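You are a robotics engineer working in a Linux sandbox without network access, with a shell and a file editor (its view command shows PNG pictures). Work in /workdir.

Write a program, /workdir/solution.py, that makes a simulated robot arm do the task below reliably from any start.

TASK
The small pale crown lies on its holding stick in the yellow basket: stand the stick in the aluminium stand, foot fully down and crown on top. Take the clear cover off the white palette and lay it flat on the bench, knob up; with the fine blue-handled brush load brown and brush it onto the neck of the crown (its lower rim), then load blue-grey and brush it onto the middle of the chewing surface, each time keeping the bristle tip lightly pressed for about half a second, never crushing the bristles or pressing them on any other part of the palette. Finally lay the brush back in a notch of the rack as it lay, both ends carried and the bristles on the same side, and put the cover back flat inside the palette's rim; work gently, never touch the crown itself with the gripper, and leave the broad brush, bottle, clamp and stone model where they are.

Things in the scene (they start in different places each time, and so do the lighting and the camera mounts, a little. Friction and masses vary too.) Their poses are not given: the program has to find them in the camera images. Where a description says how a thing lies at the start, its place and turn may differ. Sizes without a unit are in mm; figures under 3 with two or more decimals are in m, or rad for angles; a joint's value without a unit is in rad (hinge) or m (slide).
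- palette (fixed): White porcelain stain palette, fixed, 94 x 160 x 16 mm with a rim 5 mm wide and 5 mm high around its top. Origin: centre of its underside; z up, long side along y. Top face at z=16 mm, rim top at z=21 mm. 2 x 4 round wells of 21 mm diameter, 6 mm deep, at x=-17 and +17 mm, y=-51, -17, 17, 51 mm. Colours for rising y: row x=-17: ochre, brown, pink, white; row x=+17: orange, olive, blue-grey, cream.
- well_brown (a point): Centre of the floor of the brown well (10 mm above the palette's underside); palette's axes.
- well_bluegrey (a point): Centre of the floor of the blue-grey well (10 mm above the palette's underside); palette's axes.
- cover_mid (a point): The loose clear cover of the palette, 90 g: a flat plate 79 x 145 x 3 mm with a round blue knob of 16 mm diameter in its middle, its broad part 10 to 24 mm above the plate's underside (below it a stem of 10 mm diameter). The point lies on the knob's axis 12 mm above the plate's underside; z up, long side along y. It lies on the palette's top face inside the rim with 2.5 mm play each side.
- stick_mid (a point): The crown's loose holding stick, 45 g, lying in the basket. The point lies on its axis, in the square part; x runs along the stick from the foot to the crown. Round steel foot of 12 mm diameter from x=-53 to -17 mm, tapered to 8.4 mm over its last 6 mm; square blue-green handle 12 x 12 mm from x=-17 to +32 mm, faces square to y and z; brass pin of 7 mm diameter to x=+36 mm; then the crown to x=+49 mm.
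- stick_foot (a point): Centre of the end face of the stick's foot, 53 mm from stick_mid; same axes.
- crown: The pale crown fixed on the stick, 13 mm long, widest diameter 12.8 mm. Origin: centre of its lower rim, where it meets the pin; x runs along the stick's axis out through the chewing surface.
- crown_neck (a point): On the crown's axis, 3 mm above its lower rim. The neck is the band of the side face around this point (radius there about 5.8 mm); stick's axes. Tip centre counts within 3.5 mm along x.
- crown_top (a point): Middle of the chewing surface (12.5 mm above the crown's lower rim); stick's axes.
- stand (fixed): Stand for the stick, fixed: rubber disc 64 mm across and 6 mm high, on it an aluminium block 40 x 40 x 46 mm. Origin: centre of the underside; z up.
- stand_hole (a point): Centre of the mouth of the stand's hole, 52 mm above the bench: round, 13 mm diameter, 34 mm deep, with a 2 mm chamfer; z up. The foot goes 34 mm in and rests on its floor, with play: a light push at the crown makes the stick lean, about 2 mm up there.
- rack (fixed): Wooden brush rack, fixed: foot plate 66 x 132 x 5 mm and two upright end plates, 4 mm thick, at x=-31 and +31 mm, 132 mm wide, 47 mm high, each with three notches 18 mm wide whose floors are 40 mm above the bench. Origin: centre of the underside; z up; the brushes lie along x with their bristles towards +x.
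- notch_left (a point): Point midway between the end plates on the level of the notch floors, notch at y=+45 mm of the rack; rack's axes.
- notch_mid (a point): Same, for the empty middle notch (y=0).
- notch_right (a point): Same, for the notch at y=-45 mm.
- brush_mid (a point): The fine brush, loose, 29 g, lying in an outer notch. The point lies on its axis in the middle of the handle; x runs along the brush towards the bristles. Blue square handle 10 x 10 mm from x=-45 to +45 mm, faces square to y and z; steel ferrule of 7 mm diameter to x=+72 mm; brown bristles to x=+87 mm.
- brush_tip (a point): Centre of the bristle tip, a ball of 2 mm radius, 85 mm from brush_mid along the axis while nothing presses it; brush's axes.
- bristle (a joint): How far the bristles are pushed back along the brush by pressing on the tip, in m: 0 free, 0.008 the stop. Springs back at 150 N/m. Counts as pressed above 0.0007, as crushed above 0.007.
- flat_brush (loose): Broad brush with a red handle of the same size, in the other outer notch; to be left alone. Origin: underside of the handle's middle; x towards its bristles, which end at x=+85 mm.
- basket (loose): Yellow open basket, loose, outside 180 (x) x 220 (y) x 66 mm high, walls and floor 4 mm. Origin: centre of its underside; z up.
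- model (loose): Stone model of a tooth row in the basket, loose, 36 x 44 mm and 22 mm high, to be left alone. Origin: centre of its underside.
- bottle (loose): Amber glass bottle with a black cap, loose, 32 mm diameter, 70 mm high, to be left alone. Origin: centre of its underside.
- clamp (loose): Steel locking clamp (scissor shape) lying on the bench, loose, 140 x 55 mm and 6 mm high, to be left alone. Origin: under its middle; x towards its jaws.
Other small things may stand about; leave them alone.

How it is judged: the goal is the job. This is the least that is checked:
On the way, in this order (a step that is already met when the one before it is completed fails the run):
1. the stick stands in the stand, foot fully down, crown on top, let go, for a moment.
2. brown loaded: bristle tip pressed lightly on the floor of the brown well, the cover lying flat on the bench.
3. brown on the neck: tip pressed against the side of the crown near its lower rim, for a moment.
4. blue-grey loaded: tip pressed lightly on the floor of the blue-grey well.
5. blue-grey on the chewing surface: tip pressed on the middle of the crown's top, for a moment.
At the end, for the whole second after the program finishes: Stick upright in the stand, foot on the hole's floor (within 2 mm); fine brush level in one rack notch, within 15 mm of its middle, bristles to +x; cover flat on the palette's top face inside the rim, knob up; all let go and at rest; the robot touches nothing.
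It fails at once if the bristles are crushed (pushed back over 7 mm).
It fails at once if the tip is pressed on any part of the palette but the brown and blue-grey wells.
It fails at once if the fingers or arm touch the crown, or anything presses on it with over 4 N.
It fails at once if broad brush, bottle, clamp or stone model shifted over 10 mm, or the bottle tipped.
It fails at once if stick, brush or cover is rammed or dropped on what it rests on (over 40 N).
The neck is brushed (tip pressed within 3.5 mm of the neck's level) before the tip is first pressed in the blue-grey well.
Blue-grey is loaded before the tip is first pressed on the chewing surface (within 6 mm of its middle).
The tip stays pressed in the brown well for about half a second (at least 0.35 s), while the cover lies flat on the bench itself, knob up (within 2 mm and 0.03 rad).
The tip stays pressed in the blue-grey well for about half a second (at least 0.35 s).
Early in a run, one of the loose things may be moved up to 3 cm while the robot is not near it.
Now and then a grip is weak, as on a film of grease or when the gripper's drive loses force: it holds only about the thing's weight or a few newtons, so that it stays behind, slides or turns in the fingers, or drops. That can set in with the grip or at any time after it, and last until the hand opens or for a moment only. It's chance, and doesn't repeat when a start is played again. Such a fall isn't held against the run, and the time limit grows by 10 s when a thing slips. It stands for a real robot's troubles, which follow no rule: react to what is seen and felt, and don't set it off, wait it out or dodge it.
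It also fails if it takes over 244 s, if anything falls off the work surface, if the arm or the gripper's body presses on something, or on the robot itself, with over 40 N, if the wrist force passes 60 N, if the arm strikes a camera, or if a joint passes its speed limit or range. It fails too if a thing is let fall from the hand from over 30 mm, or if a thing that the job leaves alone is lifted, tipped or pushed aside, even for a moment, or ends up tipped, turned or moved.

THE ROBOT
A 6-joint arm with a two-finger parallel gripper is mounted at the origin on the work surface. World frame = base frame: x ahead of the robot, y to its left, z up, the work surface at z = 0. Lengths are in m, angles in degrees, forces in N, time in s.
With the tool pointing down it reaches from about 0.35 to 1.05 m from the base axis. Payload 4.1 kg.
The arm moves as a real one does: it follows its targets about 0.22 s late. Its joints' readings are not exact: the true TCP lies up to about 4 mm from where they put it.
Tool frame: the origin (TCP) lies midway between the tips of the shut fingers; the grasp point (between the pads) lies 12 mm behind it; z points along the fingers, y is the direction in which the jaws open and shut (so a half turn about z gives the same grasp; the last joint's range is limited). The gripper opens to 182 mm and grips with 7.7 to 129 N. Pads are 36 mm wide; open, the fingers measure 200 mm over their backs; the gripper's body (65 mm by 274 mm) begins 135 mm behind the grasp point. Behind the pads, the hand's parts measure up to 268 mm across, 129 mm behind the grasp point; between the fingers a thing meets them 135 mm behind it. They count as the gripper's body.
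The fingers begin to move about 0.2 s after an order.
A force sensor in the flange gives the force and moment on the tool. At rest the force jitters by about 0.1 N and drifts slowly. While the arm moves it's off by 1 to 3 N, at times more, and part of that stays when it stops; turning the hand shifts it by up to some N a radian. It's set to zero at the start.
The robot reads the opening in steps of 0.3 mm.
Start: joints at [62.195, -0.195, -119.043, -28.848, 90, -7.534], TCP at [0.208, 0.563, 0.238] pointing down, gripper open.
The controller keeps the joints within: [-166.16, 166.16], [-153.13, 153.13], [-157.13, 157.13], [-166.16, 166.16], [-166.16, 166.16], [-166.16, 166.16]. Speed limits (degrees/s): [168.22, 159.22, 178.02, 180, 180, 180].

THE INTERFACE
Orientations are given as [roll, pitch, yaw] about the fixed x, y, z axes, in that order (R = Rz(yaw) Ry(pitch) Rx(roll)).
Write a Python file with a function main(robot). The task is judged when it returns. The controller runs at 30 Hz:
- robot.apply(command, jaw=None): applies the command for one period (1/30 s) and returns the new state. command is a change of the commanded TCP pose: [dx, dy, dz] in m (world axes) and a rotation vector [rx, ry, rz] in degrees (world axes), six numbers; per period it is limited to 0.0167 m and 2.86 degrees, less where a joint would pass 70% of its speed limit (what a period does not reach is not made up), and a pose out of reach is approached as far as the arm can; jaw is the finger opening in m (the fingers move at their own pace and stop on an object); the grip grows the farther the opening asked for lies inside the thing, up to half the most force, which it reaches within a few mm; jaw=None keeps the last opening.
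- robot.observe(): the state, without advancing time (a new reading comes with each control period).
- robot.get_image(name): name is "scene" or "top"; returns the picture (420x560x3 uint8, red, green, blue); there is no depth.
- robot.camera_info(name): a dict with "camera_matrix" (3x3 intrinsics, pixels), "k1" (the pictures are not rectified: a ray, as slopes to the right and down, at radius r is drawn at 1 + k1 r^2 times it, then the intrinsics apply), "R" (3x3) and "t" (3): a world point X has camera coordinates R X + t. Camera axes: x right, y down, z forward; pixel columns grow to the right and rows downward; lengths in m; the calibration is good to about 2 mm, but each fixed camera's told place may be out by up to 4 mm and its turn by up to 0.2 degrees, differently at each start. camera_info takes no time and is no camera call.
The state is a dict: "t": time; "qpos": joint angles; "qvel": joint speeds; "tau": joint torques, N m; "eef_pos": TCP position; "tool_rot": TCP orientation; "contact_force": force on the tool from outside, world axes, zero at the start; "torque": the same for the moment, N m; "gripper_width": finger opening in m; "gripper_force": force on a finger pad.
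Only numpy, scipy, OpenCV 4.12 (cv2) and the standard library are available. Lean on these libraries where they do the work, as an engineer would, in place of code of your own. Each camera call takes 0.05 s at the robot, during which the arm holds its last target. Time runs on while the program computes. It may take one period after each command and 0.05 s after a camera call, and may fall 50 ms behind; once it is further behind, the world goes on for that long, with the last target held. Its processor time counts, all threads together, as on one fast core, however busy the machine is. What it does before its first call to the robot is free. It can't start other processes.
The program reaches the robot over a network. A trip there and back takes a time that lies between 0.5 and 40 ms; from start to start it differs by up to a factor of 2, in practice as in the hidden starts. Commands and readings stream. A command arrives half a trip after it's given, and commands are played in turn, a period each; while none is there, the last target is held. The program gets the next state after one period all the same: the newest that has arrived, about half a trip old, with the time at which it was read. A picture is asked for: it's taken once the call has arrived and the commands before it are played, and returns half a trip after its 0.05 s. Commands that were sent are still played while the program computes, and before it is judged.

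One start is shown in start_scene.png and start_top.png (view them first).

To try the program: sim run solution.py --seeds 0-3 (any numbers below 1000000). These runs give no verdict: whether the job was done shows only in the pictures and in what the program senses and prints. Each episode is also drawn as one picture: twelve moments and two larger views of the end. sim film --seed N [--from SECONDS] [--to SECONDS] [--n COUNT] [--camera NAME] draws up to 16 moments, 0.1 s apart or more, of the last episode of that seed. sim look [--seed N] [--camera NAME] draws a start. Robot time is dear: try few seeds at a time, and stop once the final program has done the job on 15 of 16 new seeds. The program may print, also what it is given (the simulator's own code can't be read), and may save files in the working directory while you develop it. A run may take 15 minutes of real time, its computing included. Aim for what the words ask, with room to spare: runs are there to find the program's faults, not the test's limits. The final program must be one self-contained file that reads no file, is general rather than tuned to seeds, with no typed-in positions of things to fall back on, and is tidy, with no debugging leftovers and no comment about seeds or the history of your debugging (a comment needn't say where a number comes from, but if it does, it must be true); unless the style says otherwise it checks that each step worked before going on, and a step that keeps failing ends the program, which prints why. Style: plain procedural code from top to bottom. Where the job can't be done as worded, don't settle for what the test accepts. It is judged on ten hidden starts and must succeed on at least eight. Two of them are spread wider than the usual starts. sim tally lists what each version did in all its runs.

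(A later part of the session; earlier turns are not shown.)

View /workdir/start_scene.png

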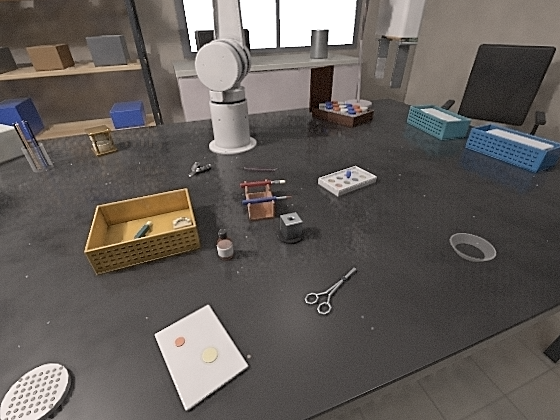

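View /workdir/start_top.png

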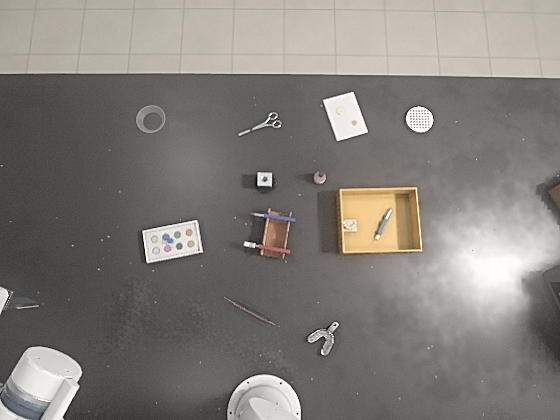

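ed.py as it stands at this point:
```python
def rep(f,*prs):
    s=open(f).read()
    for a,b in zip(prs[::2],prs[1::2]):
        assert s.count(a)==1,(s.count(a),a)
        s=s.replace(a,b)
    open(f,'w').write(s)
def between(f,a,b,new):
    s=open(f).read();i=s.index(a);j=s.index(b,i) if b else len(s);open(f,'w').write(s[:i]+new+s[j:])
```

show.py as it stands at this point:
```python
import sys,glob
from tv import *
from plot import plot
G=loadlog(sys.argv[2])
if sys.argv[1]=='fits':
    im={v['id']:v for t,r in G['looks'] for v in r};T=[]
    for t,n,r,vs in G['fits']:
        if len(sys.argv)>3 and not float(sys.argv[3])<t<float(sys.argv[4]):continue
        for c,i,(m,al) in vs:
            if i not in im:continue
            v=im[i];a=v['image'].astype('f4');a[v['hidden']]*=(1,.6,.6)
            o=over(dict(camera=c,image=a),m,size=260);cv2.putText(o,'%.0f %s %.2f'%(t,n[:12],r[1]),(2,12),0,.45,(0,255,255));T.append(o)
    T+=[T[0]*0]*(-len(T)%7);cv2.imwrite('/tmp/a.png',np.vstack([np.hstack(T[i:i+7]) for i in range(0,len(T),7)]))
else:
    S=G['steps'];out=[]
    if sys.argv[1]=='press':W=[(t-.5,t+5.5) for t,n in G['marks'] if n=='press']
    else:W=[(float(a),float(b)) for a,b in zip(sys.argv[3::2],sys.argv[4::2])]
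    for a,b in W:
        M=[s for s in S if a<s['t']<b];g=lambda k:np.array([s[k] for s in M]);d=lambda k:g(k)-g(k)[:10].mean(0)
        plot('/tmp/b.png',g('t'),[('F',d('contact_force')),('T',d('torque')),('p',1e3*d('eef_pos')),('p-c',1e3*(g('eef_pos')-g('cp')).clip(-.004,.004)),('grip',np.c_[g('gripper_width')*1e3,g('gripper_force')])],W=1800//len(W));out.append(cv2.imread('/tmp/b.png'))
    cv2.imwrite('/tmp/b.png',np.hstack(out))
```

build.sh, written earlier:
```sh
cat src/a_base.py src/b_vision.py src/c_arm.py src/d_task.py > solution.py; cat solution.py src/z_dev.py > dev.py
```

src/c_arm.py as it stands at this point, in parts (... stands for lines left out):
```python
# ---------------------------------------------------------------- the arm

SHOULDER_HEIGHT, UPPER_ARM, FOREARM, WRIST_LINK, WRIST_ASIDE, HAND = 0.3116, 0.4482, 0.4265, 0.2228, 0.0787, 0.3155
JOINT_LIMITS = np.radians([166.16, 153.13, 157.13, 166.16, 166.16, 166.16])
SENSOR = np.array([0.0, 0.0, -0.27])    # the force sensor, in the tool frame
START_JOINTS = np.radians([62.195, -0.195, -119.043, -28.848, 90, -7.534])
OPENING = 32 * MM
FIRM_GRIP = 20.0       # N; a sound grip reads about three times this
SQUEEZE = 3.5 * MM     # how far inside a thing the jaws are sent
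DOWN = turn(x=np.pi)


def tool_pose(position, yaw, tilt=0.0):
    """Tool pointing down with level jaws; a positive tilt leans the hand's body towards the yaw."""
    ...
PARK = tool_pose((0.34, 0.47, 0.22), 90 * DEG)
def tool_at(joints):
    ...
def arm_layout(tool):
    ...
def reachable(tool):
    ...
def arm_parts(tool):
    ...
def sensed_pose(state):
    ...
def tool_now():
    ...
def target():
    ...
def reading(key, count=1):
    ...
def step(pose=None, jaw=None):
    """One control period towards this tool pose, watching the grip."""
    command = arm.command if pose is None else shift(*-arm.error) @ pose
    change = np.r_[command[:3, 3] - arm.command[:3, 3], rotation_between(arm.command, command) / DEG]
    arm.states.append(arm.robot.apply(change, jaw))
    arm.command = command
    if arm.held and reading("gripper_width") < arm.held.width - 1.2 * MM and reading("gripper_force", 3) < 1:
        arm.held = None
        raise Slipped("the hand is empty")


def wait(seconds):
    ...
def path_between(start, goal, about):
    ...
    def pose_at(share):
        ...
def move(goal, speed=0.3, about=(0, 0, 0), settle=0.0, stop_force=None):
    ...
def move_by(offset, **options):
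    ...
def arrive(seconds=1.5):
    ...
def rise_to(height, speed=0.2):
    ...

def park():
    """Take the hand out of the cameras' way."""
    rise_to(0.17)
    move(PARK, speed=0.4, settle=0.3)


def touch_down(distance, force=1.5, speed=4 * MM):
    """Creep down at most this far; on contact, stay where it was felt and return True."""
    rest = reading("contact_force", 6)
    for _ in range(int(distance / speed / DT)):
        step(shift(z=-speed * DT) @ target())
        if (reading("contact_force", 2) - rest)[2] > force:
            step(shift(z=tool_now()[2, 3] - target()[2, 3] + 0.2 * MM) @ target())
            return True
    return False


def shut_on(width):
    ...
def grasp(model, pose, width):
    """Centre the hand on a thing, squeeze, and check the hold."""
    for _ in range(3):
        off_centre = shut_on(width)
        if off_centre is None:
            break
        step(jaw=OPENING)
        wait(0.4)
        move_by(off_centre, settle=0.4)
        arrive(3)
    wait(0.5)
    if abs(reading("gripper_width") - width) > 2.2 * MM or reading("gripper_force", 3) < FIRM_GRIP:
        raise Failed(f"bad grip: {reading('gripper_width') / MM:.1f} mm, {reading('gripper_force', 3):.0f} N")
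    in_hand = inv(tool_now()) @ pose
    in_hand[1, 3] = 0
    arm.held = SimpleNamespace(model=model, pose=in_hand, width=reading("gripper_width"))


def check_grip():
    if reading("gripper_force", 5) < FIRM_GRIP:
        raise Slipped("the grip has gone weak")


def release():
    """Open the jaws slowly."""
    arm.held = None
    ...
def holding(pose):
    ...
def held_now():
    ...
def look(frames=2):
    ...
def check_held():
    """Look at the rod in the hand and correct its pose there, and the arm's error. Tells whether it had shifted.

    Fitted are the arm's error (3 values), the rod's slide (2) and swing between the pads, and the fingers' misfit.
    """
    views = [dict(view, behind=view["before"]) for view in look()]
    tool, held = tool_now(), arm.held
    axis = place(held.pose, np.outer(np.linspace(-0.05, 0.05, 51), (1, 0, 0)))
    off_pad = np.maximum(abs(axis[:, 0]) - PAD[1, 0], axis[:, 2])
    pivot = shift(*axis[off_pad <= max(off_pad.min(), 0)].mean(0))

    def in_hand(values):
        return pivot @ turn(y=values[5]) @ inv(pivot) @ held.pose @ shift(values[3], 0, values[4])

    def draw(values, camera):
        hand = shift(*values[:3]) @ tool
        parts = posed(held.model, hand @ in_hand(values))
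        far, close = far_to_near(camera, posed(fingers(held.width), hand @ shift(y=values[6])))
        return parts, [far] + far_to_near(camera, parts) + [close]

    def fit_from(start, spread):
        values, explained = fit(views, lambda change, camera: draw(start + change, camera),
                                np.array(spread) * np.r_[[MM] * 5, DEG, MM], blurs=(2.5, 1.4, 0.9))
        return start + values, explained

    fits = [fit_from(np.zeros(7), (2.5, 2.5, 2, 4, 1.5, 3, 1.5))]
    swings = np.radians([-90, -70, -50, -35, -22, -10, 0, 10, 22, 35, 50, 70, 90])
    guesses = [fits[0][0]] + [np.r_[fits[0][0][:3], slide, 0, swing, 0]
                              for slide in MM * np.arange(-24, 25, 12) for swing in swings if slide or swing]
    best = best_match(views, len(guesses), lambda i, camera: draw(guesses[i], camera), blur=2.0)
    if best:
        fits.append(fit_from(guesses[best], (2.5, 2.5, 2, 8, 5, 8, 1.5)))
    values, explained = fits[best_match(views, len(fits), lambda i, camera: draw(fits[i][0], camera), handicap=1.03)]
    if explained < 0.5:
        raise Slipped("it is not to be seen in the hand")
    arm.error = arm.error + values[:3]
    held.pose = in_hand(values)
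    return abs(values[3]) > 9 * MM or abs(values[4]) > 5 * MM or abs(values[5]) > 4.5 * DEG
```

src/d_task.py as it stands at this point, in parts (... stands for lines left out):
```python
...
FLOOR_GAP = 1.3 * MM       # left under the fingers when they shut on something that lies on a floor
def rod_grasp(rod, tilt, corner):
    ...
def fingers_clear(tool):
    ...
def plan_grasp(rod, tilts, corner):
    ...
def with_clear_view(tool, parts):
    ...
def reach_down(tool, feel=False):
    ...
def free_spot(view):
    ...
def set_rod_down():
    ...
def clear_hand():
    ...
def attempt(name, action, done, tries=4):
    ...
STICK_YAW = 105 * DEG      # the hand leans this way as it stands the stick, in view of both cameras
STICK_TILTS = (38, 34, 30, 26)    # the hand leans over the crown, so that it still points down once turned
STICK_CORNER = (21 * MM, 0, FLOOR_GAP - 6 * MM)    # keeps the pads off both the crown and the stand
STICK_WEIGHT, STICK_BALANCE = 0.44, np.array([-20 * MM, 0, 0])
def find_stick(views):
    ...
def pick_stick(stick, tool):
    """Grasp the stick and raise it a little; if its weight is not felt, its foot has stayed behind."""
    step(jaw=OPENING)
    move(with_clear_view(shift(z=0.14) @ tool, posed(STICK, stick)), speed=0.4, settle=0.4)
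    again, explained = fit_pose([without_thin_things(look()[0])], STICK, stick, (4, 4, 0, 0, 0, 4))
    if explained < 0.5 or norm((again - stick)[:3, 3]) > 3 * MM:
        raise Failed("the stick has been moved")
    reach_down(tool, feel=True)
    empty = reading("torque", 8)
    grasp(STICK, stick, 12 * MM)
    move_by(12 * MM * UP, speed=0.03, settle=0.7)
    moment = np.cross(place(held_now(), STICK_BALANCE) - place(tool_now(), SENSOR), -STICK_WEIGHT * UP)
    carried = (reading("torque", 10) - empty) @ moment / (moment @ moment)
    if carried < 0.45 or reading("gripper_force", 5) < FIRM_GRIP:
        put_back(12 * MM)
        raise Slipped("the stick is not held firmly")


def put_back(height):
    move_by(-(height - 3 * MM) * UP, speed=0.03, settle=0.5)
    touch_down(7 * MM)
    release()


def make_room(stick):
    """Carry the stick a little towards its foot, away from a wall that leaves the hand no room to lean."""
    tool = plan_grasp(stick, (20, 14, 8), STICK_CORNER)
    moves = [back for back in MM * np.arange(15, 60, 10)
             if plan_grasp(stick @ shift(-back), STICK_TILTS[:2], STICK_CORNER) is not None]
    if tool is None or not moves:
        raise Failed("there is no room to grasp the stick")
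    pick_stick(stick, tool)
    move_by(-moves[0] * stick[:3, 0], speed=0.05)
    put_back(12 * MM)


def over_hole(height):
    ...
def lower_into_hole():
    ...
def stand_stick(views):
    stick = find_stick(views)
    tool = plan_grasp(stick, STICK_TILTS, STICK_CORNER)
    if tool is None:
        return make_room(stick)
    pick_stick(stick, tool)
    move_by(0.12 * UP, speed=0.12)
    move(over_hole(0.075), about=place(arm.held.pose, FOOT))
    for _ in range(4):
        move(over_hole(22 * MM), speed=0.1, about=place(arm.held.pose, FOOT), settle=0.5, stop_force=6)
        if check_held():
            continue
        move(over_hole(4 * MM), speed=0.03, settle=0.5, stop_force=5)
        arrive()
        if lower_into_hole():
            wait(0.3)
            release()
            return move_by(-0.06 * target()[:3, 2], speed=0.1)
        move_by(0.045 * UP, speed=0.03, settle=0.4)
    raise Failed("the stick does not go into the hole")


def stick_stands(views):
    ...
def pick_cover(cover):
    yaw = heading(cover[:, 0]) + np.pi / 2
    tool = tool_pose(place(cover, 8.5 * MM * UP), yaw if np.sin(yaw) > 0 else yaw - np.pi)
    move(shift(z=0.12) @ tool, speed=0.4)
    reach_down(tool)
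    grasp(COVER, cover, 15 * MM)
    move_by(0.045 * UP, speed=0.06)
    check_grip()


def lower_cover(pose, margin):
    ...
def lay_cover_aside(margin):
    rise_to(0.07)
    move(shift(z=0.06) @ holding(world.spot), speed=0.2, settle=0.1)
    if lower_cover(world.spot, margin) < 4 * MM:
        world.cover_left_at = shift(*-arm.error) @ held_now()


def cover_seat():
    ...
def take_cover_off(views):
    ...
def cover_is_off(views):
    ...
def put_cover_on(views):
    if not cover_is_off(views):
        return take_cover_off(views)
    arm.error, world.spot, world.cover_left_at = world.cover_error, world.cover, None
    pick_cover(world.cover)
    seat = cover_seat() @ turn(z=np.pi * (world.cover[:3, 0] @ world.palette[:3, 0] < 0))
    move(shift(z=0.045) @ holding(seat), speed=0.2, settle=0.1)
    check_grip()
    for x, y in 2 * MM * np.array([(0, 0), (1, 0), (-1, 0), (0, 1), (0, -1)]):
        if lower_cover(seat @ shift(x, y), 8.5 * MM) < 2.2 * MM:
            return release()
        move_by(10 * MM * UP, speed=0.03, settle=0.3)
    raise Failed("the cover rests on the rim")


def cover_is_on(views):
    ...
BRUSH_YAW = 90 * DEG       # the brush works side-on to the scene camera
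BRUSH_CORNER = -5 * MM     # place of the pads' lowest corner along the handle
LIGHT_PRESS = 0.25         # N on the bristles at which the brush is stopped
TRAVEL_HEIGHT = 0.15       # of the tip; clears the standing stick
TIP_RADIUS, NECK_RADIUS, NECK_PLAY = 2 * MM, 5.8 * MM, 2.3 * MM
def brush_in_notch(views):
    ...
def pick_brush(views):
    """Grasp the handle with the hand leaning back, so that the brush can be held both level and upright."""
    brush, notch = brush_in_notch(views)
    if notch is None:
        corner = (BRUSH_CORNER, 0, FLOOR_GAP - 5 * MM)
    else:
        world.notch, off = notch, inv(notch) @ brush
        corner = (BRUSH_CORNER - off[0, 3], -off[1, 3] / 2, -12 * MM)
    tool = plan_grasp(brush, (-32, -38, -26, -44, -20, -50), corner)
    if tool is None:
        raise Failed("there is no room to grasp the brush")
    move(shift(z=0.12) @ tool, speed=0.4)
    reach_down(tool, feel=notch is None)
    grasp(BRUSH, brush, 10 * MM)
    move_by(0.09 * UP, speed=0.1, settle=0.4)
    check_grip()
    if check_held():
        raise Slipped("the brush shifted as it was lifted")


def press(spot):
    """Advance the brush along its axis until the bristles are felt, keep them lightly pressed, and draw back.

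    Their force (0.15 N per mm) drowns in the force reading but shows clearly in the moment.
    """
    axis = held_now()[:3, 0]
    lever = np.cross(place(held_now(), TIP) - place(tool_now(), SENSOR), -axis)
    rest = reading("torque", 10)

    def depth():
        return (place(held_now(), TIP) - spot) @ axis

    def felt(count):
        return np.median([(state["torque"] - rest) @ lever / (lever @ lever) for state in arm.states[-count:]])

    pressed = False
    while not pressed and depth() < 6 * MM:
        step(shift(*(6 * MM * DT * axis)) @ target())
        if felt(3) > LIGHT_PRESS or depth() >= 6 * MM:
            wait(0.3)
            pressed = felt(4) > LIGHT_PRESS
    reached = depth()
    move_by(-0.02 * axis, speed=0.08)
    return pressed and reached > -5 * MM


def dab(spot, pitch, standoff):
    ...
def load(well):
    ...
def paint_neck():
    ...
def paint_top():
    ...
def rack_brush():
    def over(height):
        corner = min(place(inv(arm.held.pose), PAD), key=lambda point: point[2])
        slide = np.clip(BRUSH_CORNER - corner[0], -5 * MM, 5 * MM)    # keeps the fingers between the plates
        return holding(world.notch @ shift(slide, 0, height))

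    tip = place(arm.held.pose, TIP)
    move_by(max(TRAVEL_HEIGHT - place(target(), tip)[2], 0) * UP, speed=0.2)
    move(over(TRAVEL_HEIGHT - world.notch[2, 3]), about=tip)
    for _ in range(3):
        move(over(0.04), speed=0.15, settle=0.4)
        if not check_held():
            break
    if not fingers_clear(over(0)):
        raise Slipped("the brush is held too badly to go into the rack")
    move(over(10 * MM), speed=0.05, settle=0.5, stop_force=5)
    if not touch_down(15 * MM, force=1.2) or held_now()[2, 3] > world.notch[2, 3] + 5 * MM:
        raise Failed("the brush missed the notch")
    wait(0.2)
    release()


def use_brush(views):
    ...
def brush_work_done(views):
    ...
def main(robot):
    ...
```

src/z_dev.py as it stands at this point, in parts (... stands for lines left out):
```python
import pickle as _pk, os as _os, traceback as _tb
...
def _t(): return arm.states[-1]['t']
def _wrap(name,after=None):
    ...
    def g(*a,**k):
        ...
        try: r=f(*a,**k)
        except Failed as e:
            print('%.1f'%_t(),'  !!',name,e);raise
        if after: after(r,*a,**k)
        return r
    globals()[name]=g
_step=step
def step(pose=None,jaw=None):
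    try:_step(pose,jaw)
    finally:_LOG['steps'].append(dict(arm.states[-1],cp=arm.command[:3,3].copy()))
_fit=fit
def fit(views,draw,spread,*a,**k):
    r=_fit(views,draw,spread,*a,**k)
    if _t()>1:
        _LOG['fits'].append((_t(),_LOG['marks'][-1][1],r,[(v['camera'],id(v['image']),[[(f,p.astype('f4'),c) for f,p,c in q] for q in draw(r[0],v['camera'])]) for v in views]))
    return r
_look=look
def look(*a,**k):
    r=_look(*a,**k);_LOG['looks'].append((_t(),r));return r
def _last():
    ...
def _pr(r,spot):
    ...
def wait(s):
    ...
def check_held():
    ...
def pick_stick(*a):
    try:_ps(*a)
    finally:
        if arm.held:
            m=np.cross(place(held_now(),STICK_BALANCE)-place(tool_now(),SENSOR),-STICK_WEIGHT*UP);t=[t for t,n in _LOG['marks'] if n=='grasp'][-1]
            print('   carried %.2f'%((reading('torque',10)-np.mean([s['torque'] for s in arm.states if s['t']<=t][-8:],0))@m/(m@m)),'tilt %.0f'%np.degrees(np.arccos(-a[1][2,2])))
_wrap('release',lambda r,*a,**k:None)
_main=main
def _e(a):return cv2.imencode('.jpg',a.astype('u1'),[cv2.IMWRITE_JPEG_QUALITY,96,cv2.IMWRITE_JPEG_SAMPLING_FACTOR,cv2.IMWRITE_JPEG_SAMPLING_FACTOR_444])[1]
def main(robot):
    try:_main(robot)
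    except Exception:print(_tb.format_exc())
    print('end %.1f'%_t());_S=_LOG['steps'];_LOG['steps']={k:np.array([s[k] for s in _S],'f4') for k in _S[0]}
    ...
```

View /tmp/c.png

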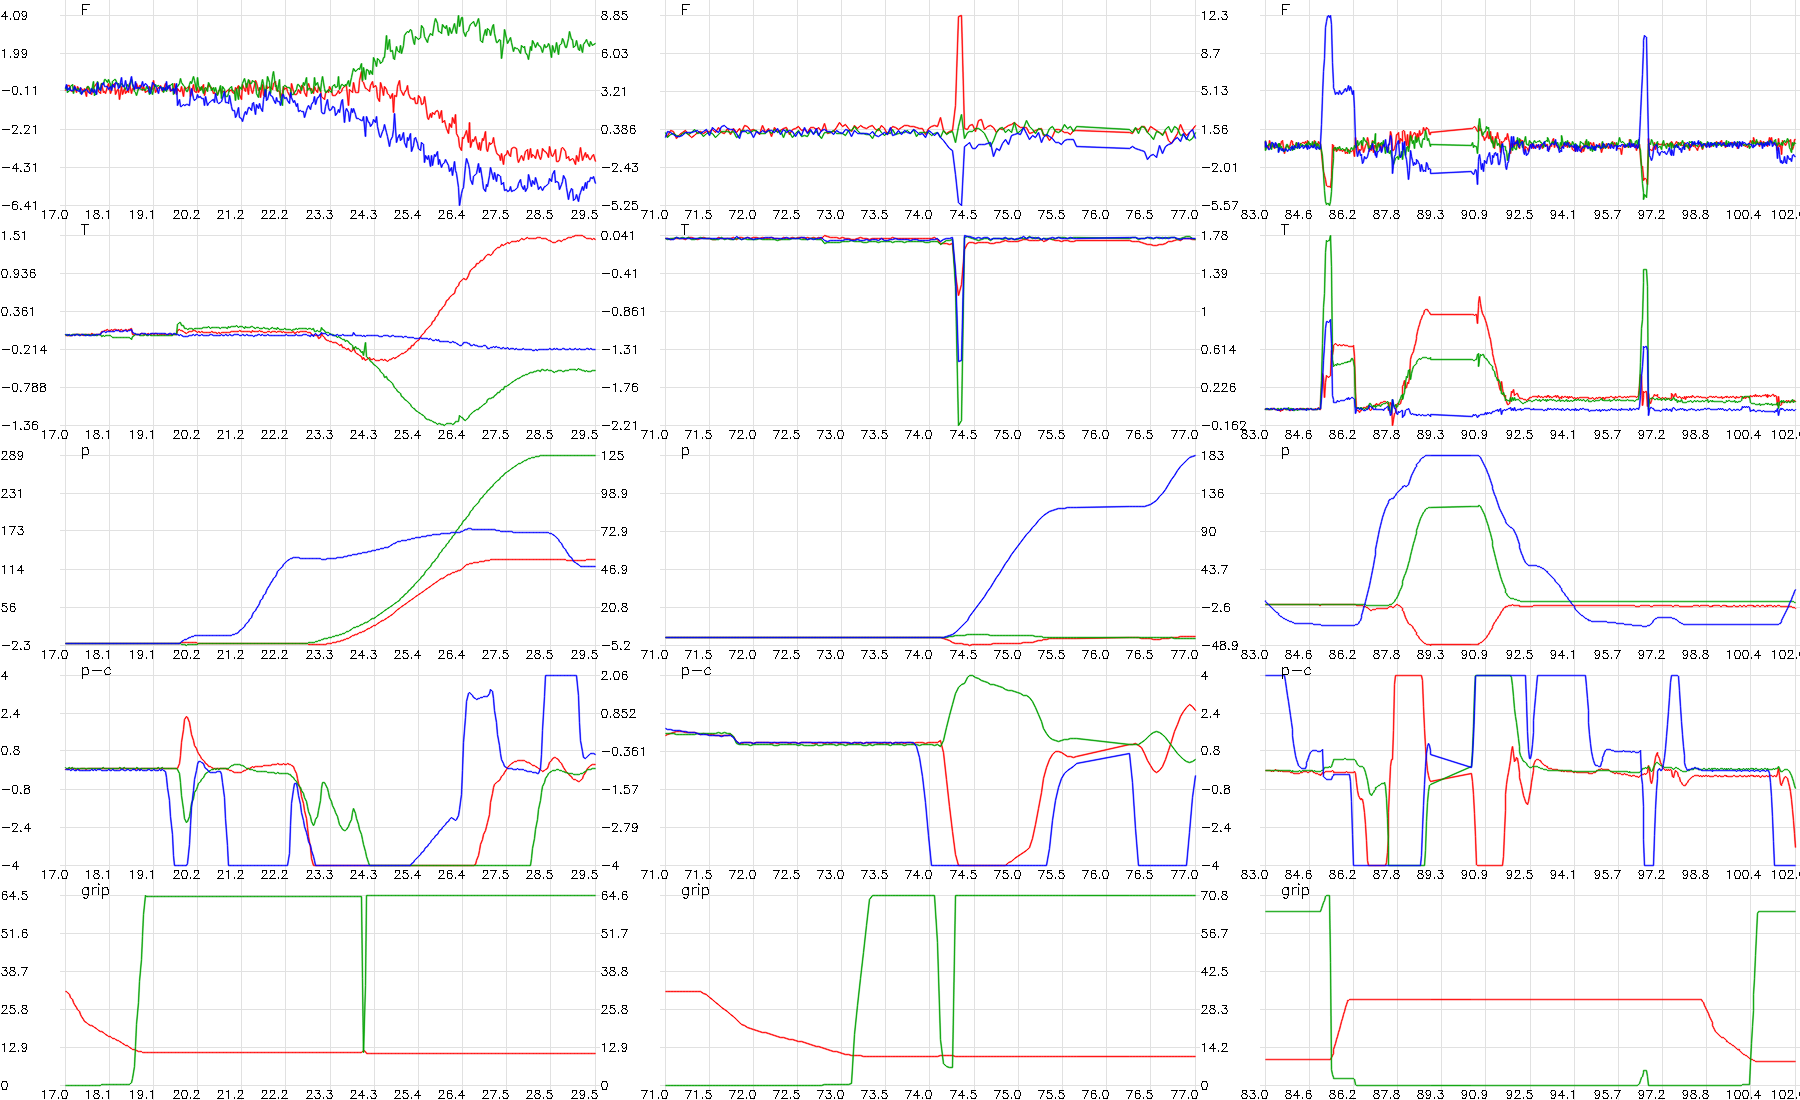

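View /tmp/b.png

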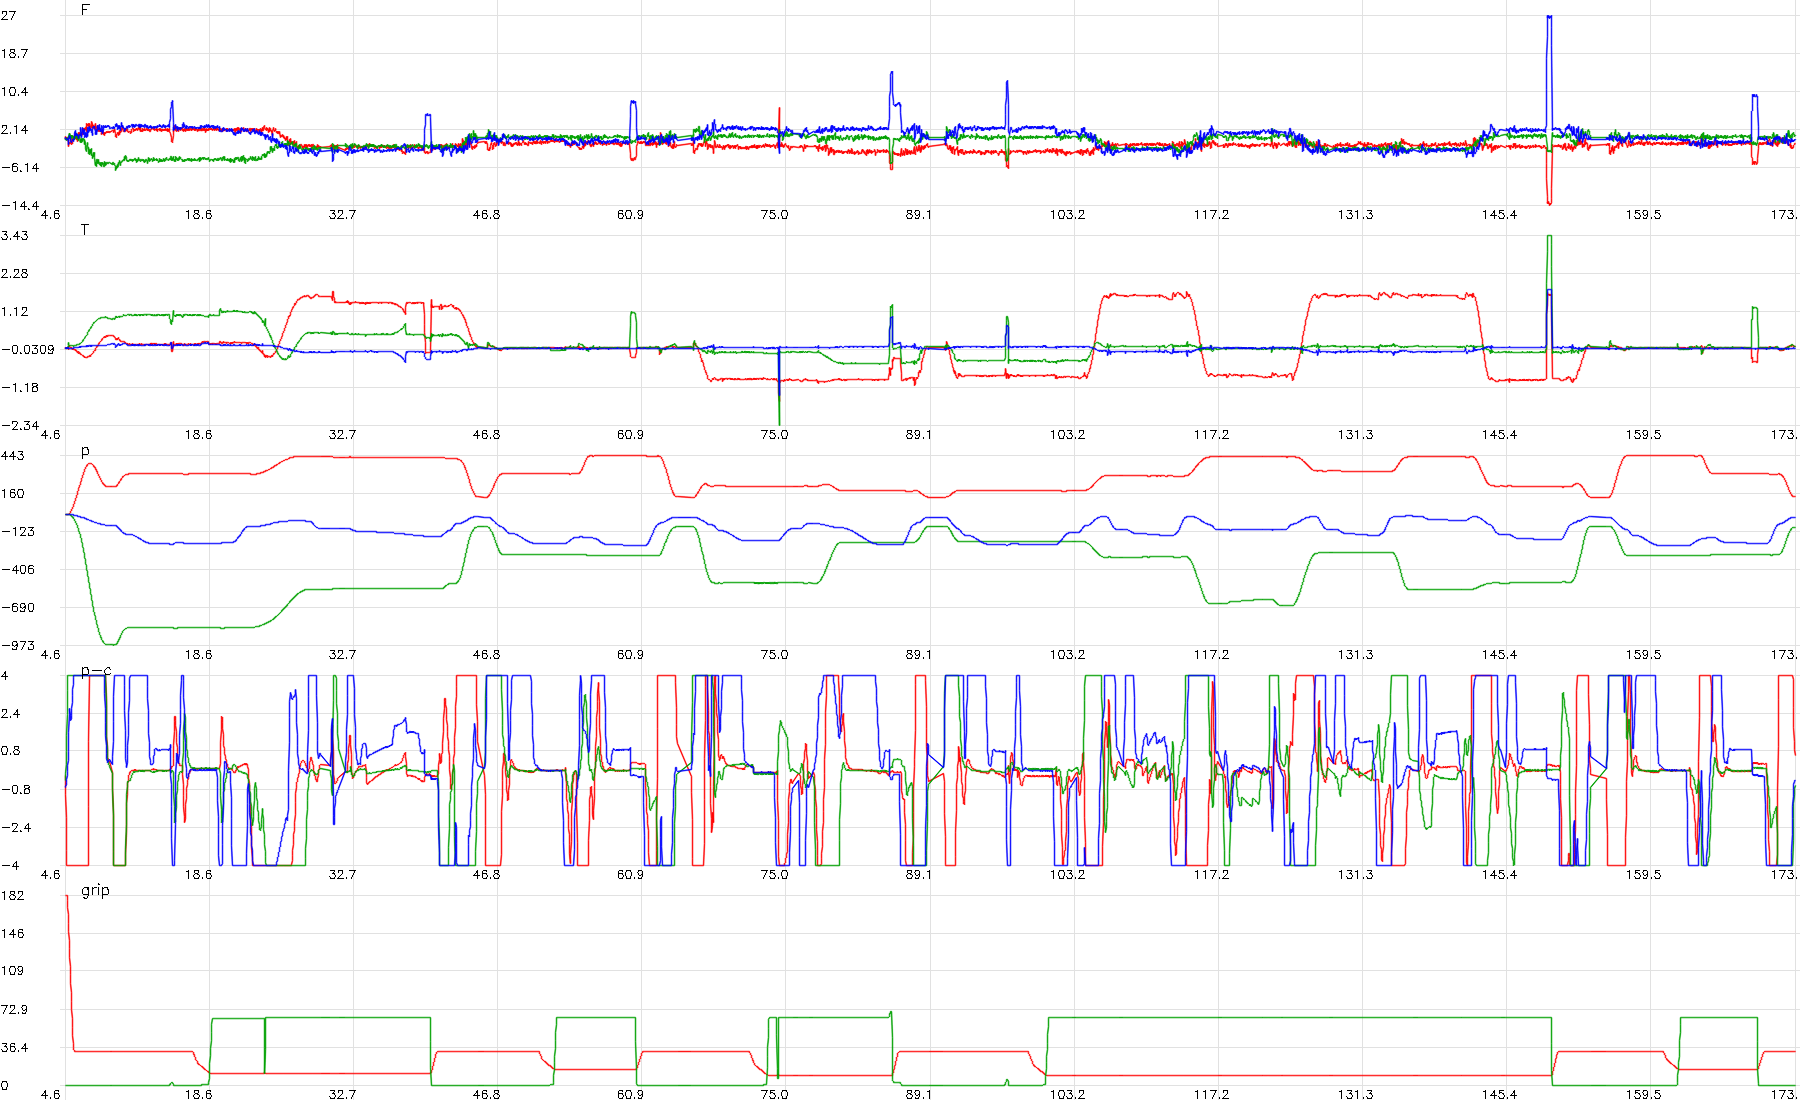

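```bash
cd /workdir; python3 - <<'E'
from ed import *
f='src/c_arm.py'
rep(f,'''    if arm.held and reading("gripper_width") < arm.held.width - 1.2 * MM and reading("gripper_force", 3) < 1:
        arm.held = None
        raise Slipped("the hand is empty")
''','''    if arm.held and reading("gripper_force") < FIRM_GRIP:
        arm.held.loosened = True
        if reading("gripper_width") < arm.held.width - 1.2 * MM and reading("gripper_force", 3) < 1:
            arm.held = None
            raise Slipped("the hand is empty")
''','width=reading("gripper_width"))','width=reading("gripper_width"), loosened=False)',
'    held.pose = in_hand(values)\n','    held.pose, held.loosened = in_hand(values), False\n',
'force=1.5, speed=4 * MM','force=1.2, speed=3.5 * MM','def check_grip():','''def lift_off():
    """Raise the held thing a little, slowly: the arm swerves sideways when it reverses fast."""
    move_by(LIFT_OFF * UP, speed=0.02)


def check_grip():''','FIRM_GRIP = 20.0 ','LIFT_OFF = 12 * MM\nFIRM_GRIP = 20.0 ')
f='src/d_task.py'
rep(f,'''    move_by(12 * MM * UP, speed=0.03, settle=0.7)
''','''    lift_off()
    wait(0.6)
''','''        put_back(12 * MM)
        raise''','''        put_back()
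        raise''','''speed=0.05)
    put_back(12 * MM)''','''speed=0.05)
    put_back()''','''def put_back(height):
    move_by(-(height - 3 * MM) * UP''','''def put_back():
    move_by((3 * MM - LIFT_OFF) * UP''',
'''    move_by(0.045 * UP, speed=0.06)
''','''    lift_off()
    move_by(0.033 * UP, speed=0.08)
''','''    move_by(0.09 * UP, speed=0.1, settle=0.4)
''','''    lift_off()
    move_by(0.08 * UP, speed=0.1, settle=0.4)
''','touch_down(15 * MM, force=1.2)','touch_down(15 * MM, speed=2.3 * MM)',
'''    while not pressed and depth() < 6 * MM:''','''    while not (pressed or arm.held.loosened) and depth() < 6 * MM:''',
'''        arrive()
        check_grip()
        if press''','''        arrive()
        if press''',
'''        if lower_into_hole():
            wait''','''        if arm.held.loosened and reading("gripper_force") > FIRM_GRIP:
            continue
        if lower_into_hole():
            wait''',
'''    check_grip()
    for x, y in 2 * MM * np.array([(0, 0), (1, 0), (-1, 0), (0, 1), (0, -1)]):
''','''    for x, y in 2 * MM * np.array([(0, 0), (1, 0), (-1, 0), (0, 1), (0, -1)]):
        if arm.held.loosened:
            raise Slipped("the cover may have shifted in the hand")
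''','''    if lower_cover(world.spot, margin) < 4 * MM:''','''    if lower_cover(world.spot, 20 * MM if arm.held.loosened else margin) < 4 * MM and not arm.held.loosened:''',
'''    if not fingers_clear(over(0)):
        raise Slipped("the brush is held too badly to go into the rack")
    move(over(10 * MM), speed=0.05, settle=0.5, stop_force=5)
''','''    else:
        raise Slipped("the brush keeps turning in the hand")
    if not fingers_clear(over(0)):
        raise Slipped("the brush is held too badly to go into the rack")
    move(over(10 * MM), speed=0.05, settle=0.5, stop_force=5)
    arrive()
''','tries=4','tries=5')
rep('src/z_dev.py','''def step(pose=None,jaw=None):
''','''_DROPS=[]
def step(pose=None,jaw=None):
    for d in _DROPS:
        t=[t for t,n in _LOG['marks'] if n==d[0]]
        if len(t)>=d[1] and len(d)==3 and _t()>t[d[1]-1]+d[2] and arm.held:d+=[0,arm.held.width];print('%.1f INJECT'%_t(),d,held_now()[:3,3]*1e3)
        if len(d)==5 and d[3]<9:
            d[3]+=1;jaw=d[4]+.004 if d[3]<8 else d[4]-.003
''',"_wrap('release'","_wrap('lift_off',lambda r:None)\n_wrap('release'")
E
sh build.sh; (cat dev.py; echo "_DROPS+=[['lift_off',1,5.0],['put_cover_on',1,11.5]]") > devA.py;  (cat dev.py; echo "_DROPS+=[['lift_off',2,2.6],['paint_neck',1,2.6]]") > devB.py; (sim run devA.py --seeds 8-9 > /tmp/o1 &  sim run devB.py --seeds 10-11 > /tmp/o2; wait); cat /tmp/o1 /tmp/o2 | grep -v 'held False'
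```

```text
seed 8: stopped at 254.01 s: out of time (254.01 s, 13.32 s of it while the program computed)
  peaks (forces smoothed over 0.04 s; joint_speed as a share of its limit): {'wrist_N': 42.02, 'joint_speed': 0.4}
  printed:
    0.0 stand_stick
       15.4 touch True 6.241032816647932
    19.9   !! grasp bad grip: 11.8 mm, 4 N
    19.9   !! stand_stick bad grip: 11.8 mm, 4 N
    standing the stick: bad grip: 11.8 mm, 4 N
       standing False [13.7 71.1 54.3] expl -16.70
    25.4 stand_stick
       37.8 touch True 3.9648001468348784
       42.2 grasp w 11.2 F 64.3 err [ 0.   0.  -2.2]
       carried 1.04 tilt 38
    47.3 INJECT ['lift_off', 1, 5.0, 0, np.float64(0.011165)] [ 500.9 -274.6  149.5]
    47.8   !! stand_stick the hand is empty
    standing the stick: the hand is empty
       standing False [13.8 69.4 55.1] expl -15.52
    52.0 stand_stick
    52.0 make_room
       64.2 touch True 3.0968289796524524
       68.8 grasp w 11.8 F 20.7 err [ 0.   0.  -1.3]
       carried 0.98 tilt 20
       74.0 touch True [ 496.7 -267.1    9.7]
       standing False [13.8 70.6 54.6] expl -15.29
    79.5 stand_stick
       91.6 touch True 5.088864799842864
       96.1 grasp w 11.2 F 64.3 err [ 0.   0.  -2.4]
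       carried 1.10 tilt 38
       106.1 held True [(array([   6.7,   -0.9,    2.7,    5.4,   -0.7, -112.3,    0.6]), 0.94)] err [ 6.7 -0.9  0.3]
    109.7 lower_into_hole
       118.8 foot [-0.  -0.1 18.9] pad 61.8
       standing True [ 1.4 -3.7  2.2] expl 0.93
    124.3 take_cover_off
       cover on True [ 0.9 -0.4  0.8] expl 0.92
       132.5 grasp w 14.7 F 64.5 err [ 6.8 -1.5  0.7]
       139.9 touch True [615.1 265.1   0.2]
       cover off True [616.1 265.3   0. ] yaw -0.3 expl 0.95 err [ 7.6 -1.3  0.5]
    144.3 pick_brush
       brush [ 0.8 -2.   0. ] True [ 0.5 -0.3  0.6  7.1  2.1] expl 0.66
       154.4 grasp w 9.6 F 64.5 err [ 7.6 -1.3  0.5]
    157.0 load
       press True depth 4.7 F 0.40 t>.12N 0.87 off [-0.5  0.  -4.7]
    168.8 paint_neck
       press True depth 7.1 F 0.48 t>.12N 1.33 off [-0.6  7.  -0.8]
       standing True [ 1.1 34.6  1.1] expl 0.93
    179.4 load
       press True depth 3.4 F 0.52 t>.12N 0.70 off [ 0.2 -0.4 -3.5]
    190.0 paint_top
       press True depth 3.1 F 0.44 t>.12N 0.77 off [ 0.   0.2 -3.1]
    198.8 rack_brush
       208.1 touch True [517.9 -86.2  46.3]
       brush [1.  0.4 0. ] True [ 1.2 -0.3  1.  29.8  3.9] expl 0.70
    212.9 put_cover_on
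       cover off True [616.1 265.3   0. ] yaw -0.3 expl 0.94 err [ 7.6 -1.3  0.5]
       222.2 grasp w 14.7 F 64.5 err [ 7.6 -1.3  0.5]
    224.4 INJECT ['put_cover_on', 1, 11.5, 0, np.float64(0.014674)] [585.1 255.9  48.7]
    224.9   !! put_cover_on the hand is empty
    putting the cover on: the hand is empty
       cover on False [ 0.8 -0.9  1.6] expl 0.75
    228.6 put_cover_on
       cover off False [550.  245.4  17.6] yaw -0.0 expl 0.75 err [ 7.6 -1.3  0.5]
    228.6 take_cover_off
       cover on False [ 0.8 -0.9  1.6] expl 0.75
    249.8   !! grasp bad grip: 31.9 mm, 7 N
    249.8   !! take_cover_off bad grip: 31.9 mm, 7 N
    249.8   !! put_cover_on bad grip: 31.9 mm, 7 N
    putting the cover on: bad grip: 31.9 mm, 7 N
seed 9: ran (45.23 s, 12.45 s of it while the program computed)
  peaks (forces smoothed over 0.04 s; joint_speed as a share of its limit): {'wrist_N': 6.03, 'joint_speed': 0.33}
  printed:
    0.0 stand_stick
       14.6 touch True 5.9677551822825015
       19.1 grasp w 11.2 F 64.3 err [ 0.  0. -2.]
       carried 1.11 tilt 34
    24.1 INJECT ['lift_off', 1, 5.0, 0, np.float64(0.011165)] [ 569.1 -220.8  172. ]
    24.6   !! stand_stick the hand is empty
    standing the stick: the hand is empty
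       standing False [-3.9 43.8 -3.9] expl -28.57
    28.5 stand_stick
    28.5 make_room
    28.5   !! make_room there is no room to grasp the stick
    28.5   !! stand_stick there is no room to grasp the stick
    standing the stick: there is no room to grasp the stick
       standing False [-4.  43.4 -3.6] expl -28.03
    32.3 stand_stick
    32.3 make_room
    32.3   !! make_room there is no room to grasp the stick
    32.3   !! stand_stick there is no room to grasp the stick
    standing the stick: there is no room to grasp the stick
       standing False [-3.9 43.7 -3.7] expl -29.09
    36.0 stand_stick
    36.0 make_room
    36.0   !! make_room there is no room to grasp the stick
    36.0   !! stand_stick there is no room to grasp the stick
    standing the stick: there is no room to grasp the stick
       standing False [-3.9 43.5 -3.4] expl -28.18
    39.7 stand_stick
    39.7 make_room
    39.7   !! make_room there is no room to grasp the stick
    39.7   !! stand_stick there is no room to grasp the stick
    standing the stick: there is no room to grasp the stick
       standing False [-3.9 43.6 -3.1] expl -28.34
    Stopped: standing the stick did not work in 5 tries
    end 43.5
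    logs/010_6748.pkl
seed 8 drawn, picture: /workdir/pics/film_57_8.png
seed 9 drawn, picture: /workdir/pics/film_57_9.png
2 run
seed 10: ran (217.35 s, 14.51 s of it while the program computed)
  peaks (forces smoothed over 0.04 s; joint_speed as a share of its limit): {'wrist_N': 11.35, 'joint_speed': 0.4}
  printed:
    0.0 stand_stick
       15.1 touch True 4.4997346371810005
       19.6 grasp w 11.2 F 64.3 err [ 0.   0.  -0.5]
       carried 0.71 tilt 38
    28.5 lower_into_hole
       36.6 foot [ 1.6 -1.8 19.7] pad 64.9
       standing True [ 2.5 -4.7  3.7] expl 0.94
    41.9 take_cover_off
       cover on True [ 1.3 -1.5  2.2] expl 0.88
       50.1 grasp w 14.7 F 64.5 err [3.1 1.9 1.3]
    52.8 INJECT ['lift_off', 2, 2.6, 0, np.float64(0.014674)] [599.5 239.   62. ]
    53.3   !! take_cover_off the hand is empty
    taking the cover off: the hand is empty
       cover off True [655.2 232.9   0. ] yaw 0.5 expl 0.90 err [3.1 1.9 1.3]
    57.3 pick_brush
       brush [-1.8 -2.   0. ] True [-0.4  0.3  1.4  5.5  8.1] expl 0.78
       67.2 grasp w 9.6 F 64.5 err [3.1 1.9 1.3]
    69.8 load
       press True depth 4.4 F 0.94 t>.12N 0.93 off [ 0.1  0.6 -4.4]
    80.1 paint_neck
    82.8 INJECT ['paint_neck', 1, 2.6, 0, np.float64(0.00957)] [639.8   9.2 192.7]
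    83.3   !! paint_neck the hand is empty
    painting: the hand is empty
    87.5 pick_brush
       brush [677.1 -63.1  24.6] False [  0.3  -1.5  -4.7 -24.2   7.6] expl 0.59
       98.8 touch False 14.421084382408644
       101.5 grasp w 9.6 F 64.5 err [2.8 2.4 2.5]
       104.1 held True [(array([-1.4, -3.7, -1.4, -4.4,  2.1, 81.7,  0.2]), 0.83)] err [ 1.4 -1.3  1.1]
    104.1   !! pick_brush the brush shifted as it was lifted
    painting: the brush shifted as it was lifted
    104.1 set_rod_down
       115.5 touch True [415.  315.   13.2]
    119.2 pick_brush
       brush [418.  317.6   5. ] False [ 0.9 -0.1 -0.1  4.4  4. ] expl 0.90
       127.4 touch True 1.7036238772735608
    132.0   !! grasp bad grip: 9.9 mm, 1 N
    132.0   !! pick_brush bad grip: 9.9 mm, 1 N
    painting: bad grip: 9.9 mm, 1 N
    135.7 pick_brush
       brush [421.4 318.7   5. ] False [-0.2 -0.2 -0.2  5.3 -2.3] expl 0.88
       144.3 touch True 0.026290682477074848
       148.9 grasp w 8.9 F 64.5 err [ 1.4 -1.5 -0.7]
    151.6 paint_neck
       press True depth 2.1 F 0.40 t>.12N 1.00 off [-1.   2.  -0.5]
       standing True [ 1.6 32.7  0. ] expl 0.92
    161.8 load
       press True depth 2.6 F 0.44 t>.12N 0.77 off [ 0.1  0.1 -2.6]
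    171.8 paint_top
       press True depth 2.0 F 0.70 t>.12N 0.90 off [-0.   0.4 -2. ]
    179.9 rack_brush
       189.8 touch True [490.3 -68.3  46.4]
       brush [-1.3 -2.   0. ] True [-0.2  0.3  1.6  8.4  2.3] expl 0.76
    194.4 put_cover_on
       cover off True [655.3 232.9   0. ] yaw 0.4 expl 0.90 err [3.1 1.9 1.3]
       203.8 grasp w 14.7 F 64.5 err [3.1 1.9 1.3]
       211.0 touch True [528.5 240.3  15.8]
       cover on True [ 2.4 -0.3  1.6] expl 0.88
       standing True [ 1.8 29.8  1.6] expl 0.93
    Done.
    end 215.3
    logs/011_6921.pkl
seed 11: ran (222.12 s, 13.67 s of it while the program computed)
  peaks (forces smoothed over 0.04 s; joint_speed as a share of its limit): {'wrist_N': 10.56, 'joint_speed': 0.4}
  printed:
    0.0 stand_stick
       15.7 touch True 5.745535955729221
       20.1 grasp w 11.2 F 64.3 err [ 0.   0.  -1.8]
       carried 1.25 tilt 38
    31.5 lower_into_hole
       39.2 foot [ 1.7  0.7 18.7] pad 60.3
       standing True [ 0.7 -1.8 -4.2] expl 0.93
    44.5 take_cover_off
       cover on True [-0.1  1.6  1.4] expl 0.92
       52.8 grasp w 14.7 F 64.5 err [1.5 1.2 0.9]
    55.4 INJECT ['lift_off', 2, 2.6, 0, np.float64(0.014674)] [582.3 251.1  61.2]
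    55.9   !! take_cover_off the hand is empty
    taking the cover off: the hand is empty
       cover off True [632.6 234.4   0. ] yaw -0.5 expl 0.95 err [1.5 1.2 0.9]
    59.9 pick_brush
       brush [-3.4 -1.2  0. ] True [ 0.6 -0.2  0.9  3.9  0.9] expl 0.83
       69.6 grasp w 9.6 F 64.5 err [1.5 1.2 0.9]
    72.2 load
       press True depth 3.2 F 0.54 t>.12N 0.70 off [ 0.2  0.1 -3.3]
    82.2 paint_neck
    84.8 INJECT ['paint_neck', 1, 2.6, 0, np.float64(0.00957)] [608.4  17.2 205.7]
    85.4   !! paint_neck the hand is empty
    painting: the hand is empty
    89.6 pick_brush
       brush [620.6 -93.8   5. ] False [11.2 -1.3 -0.3 28.1 20.1] expl 0.62
       99.7 touch True 0.20357881377903836
       105.7 grasp w 8.9 F 64.5 err [ 0.7 -2.2 -0. ]
       108.3 held True [(array([-0.8, -2. ,  1. , -9.6,  0.4,  3.6,  1. ]), 0.91), (array([-0.2,  0.6,  0.2,  1.6,  0.2,  3.4,  0.9]), 0.91)] err [-0.1 -4.2  1. ]
    108.3   !! pick_brush the brush shifted as it was lifted
    painting: the brush shifted as it was lifted
    108.3 set_rod_down
    122.6 pick_brush
       brush [400.6 335.8   5. ] False [  1.1  -0.3  -1.  -11.1   2.3] expl 0.88
       131.2 touch True 0.9137402779906458
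       135.7 grasp w 8.9 F 64.5 err [ 0.5 -4.8 -0.6]
    138.3 paint_neck
       press True depth 6.2 F 0.59 t>.12N 1.20 off [-0.7  6.1 -0.7]
       standing True [ 0.9 31.3 -4.9] expl 0.93
    149.5 load
       press True depth 4.9 F 0.46 t>.12N 0.83 off [ 0.1  0.4 -4.8]
    161.5 paint_top
       press True depth 4.4 F 0.43 t>.12N 0.87 off [-0.1  0.7 -4.4]
    170.8 rack_brush
       181.8 touch True [475.4 -39.1  46.6]
       brush [-3.4 -0.4  0. ] True [ 0.6 -0.1  0.9  0.6  2.3] expl 0.83
    186.2 put_cover_on
       cover off True [632.5 234.4   0. ] yaw -0.5 expl 0.94 err [1.5 1.2 0.9]
    195.6   !! grasp bad grip: 15.6 mm, 4 N
    195.6   !! put_cover_on bad grip: 15.6 mm, 4 N
    putting the cover on: bad grip: 15.6 mm, 4 N
       cover on False [-0.1  0.7 -6.2] expl 0.95
    199.9 put_cover_on
       cover off True [632.7 234.4   0. ] yaw -0.4 expl 0.95 err [1.5 1.2 0.9]
       208.7 grasp w 14.7 F 64.5 err [1.5 1.2 0.9]
       215.9 touch True [515.9 268.5  15.8]
       cover on True [ 1.2 -0.   0.9] expl 0.91
       standing True [ 0.7 30.1 -1.6] expl 0.94
    Done.
    end 220.1
    logs/012_6470.pkl
seed 10 drawn, picture: /workdir/pics/film_56_10.png
seed 11 drawn, picture: /workdir/pics/film_56_11.png
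2 run
```

```bash
cd /workdir; python3 show.py fits 010 27 30; cp /tmp/a.png /tmp/c.png; python3 show.py fits 011 86 88; cp /tmp/a.png /tmp/d.png; python3 show.py fits 012 88 91; python3 -c "
import cv2,numpy as np
cv2.imwrite('/tmp/a.png',np.vstack([cv2.imread('/tmp/%s.png'%k) for k in 'cda']))"; sim film --seed 8 --from 224 --to 250 --n 6 --camera scene; python3 show.py press 011
```

View /tmp/a.png

View /workdir/pics/film_57_8.png

```text
picture: /workdir/pics/part_0_8.png
```

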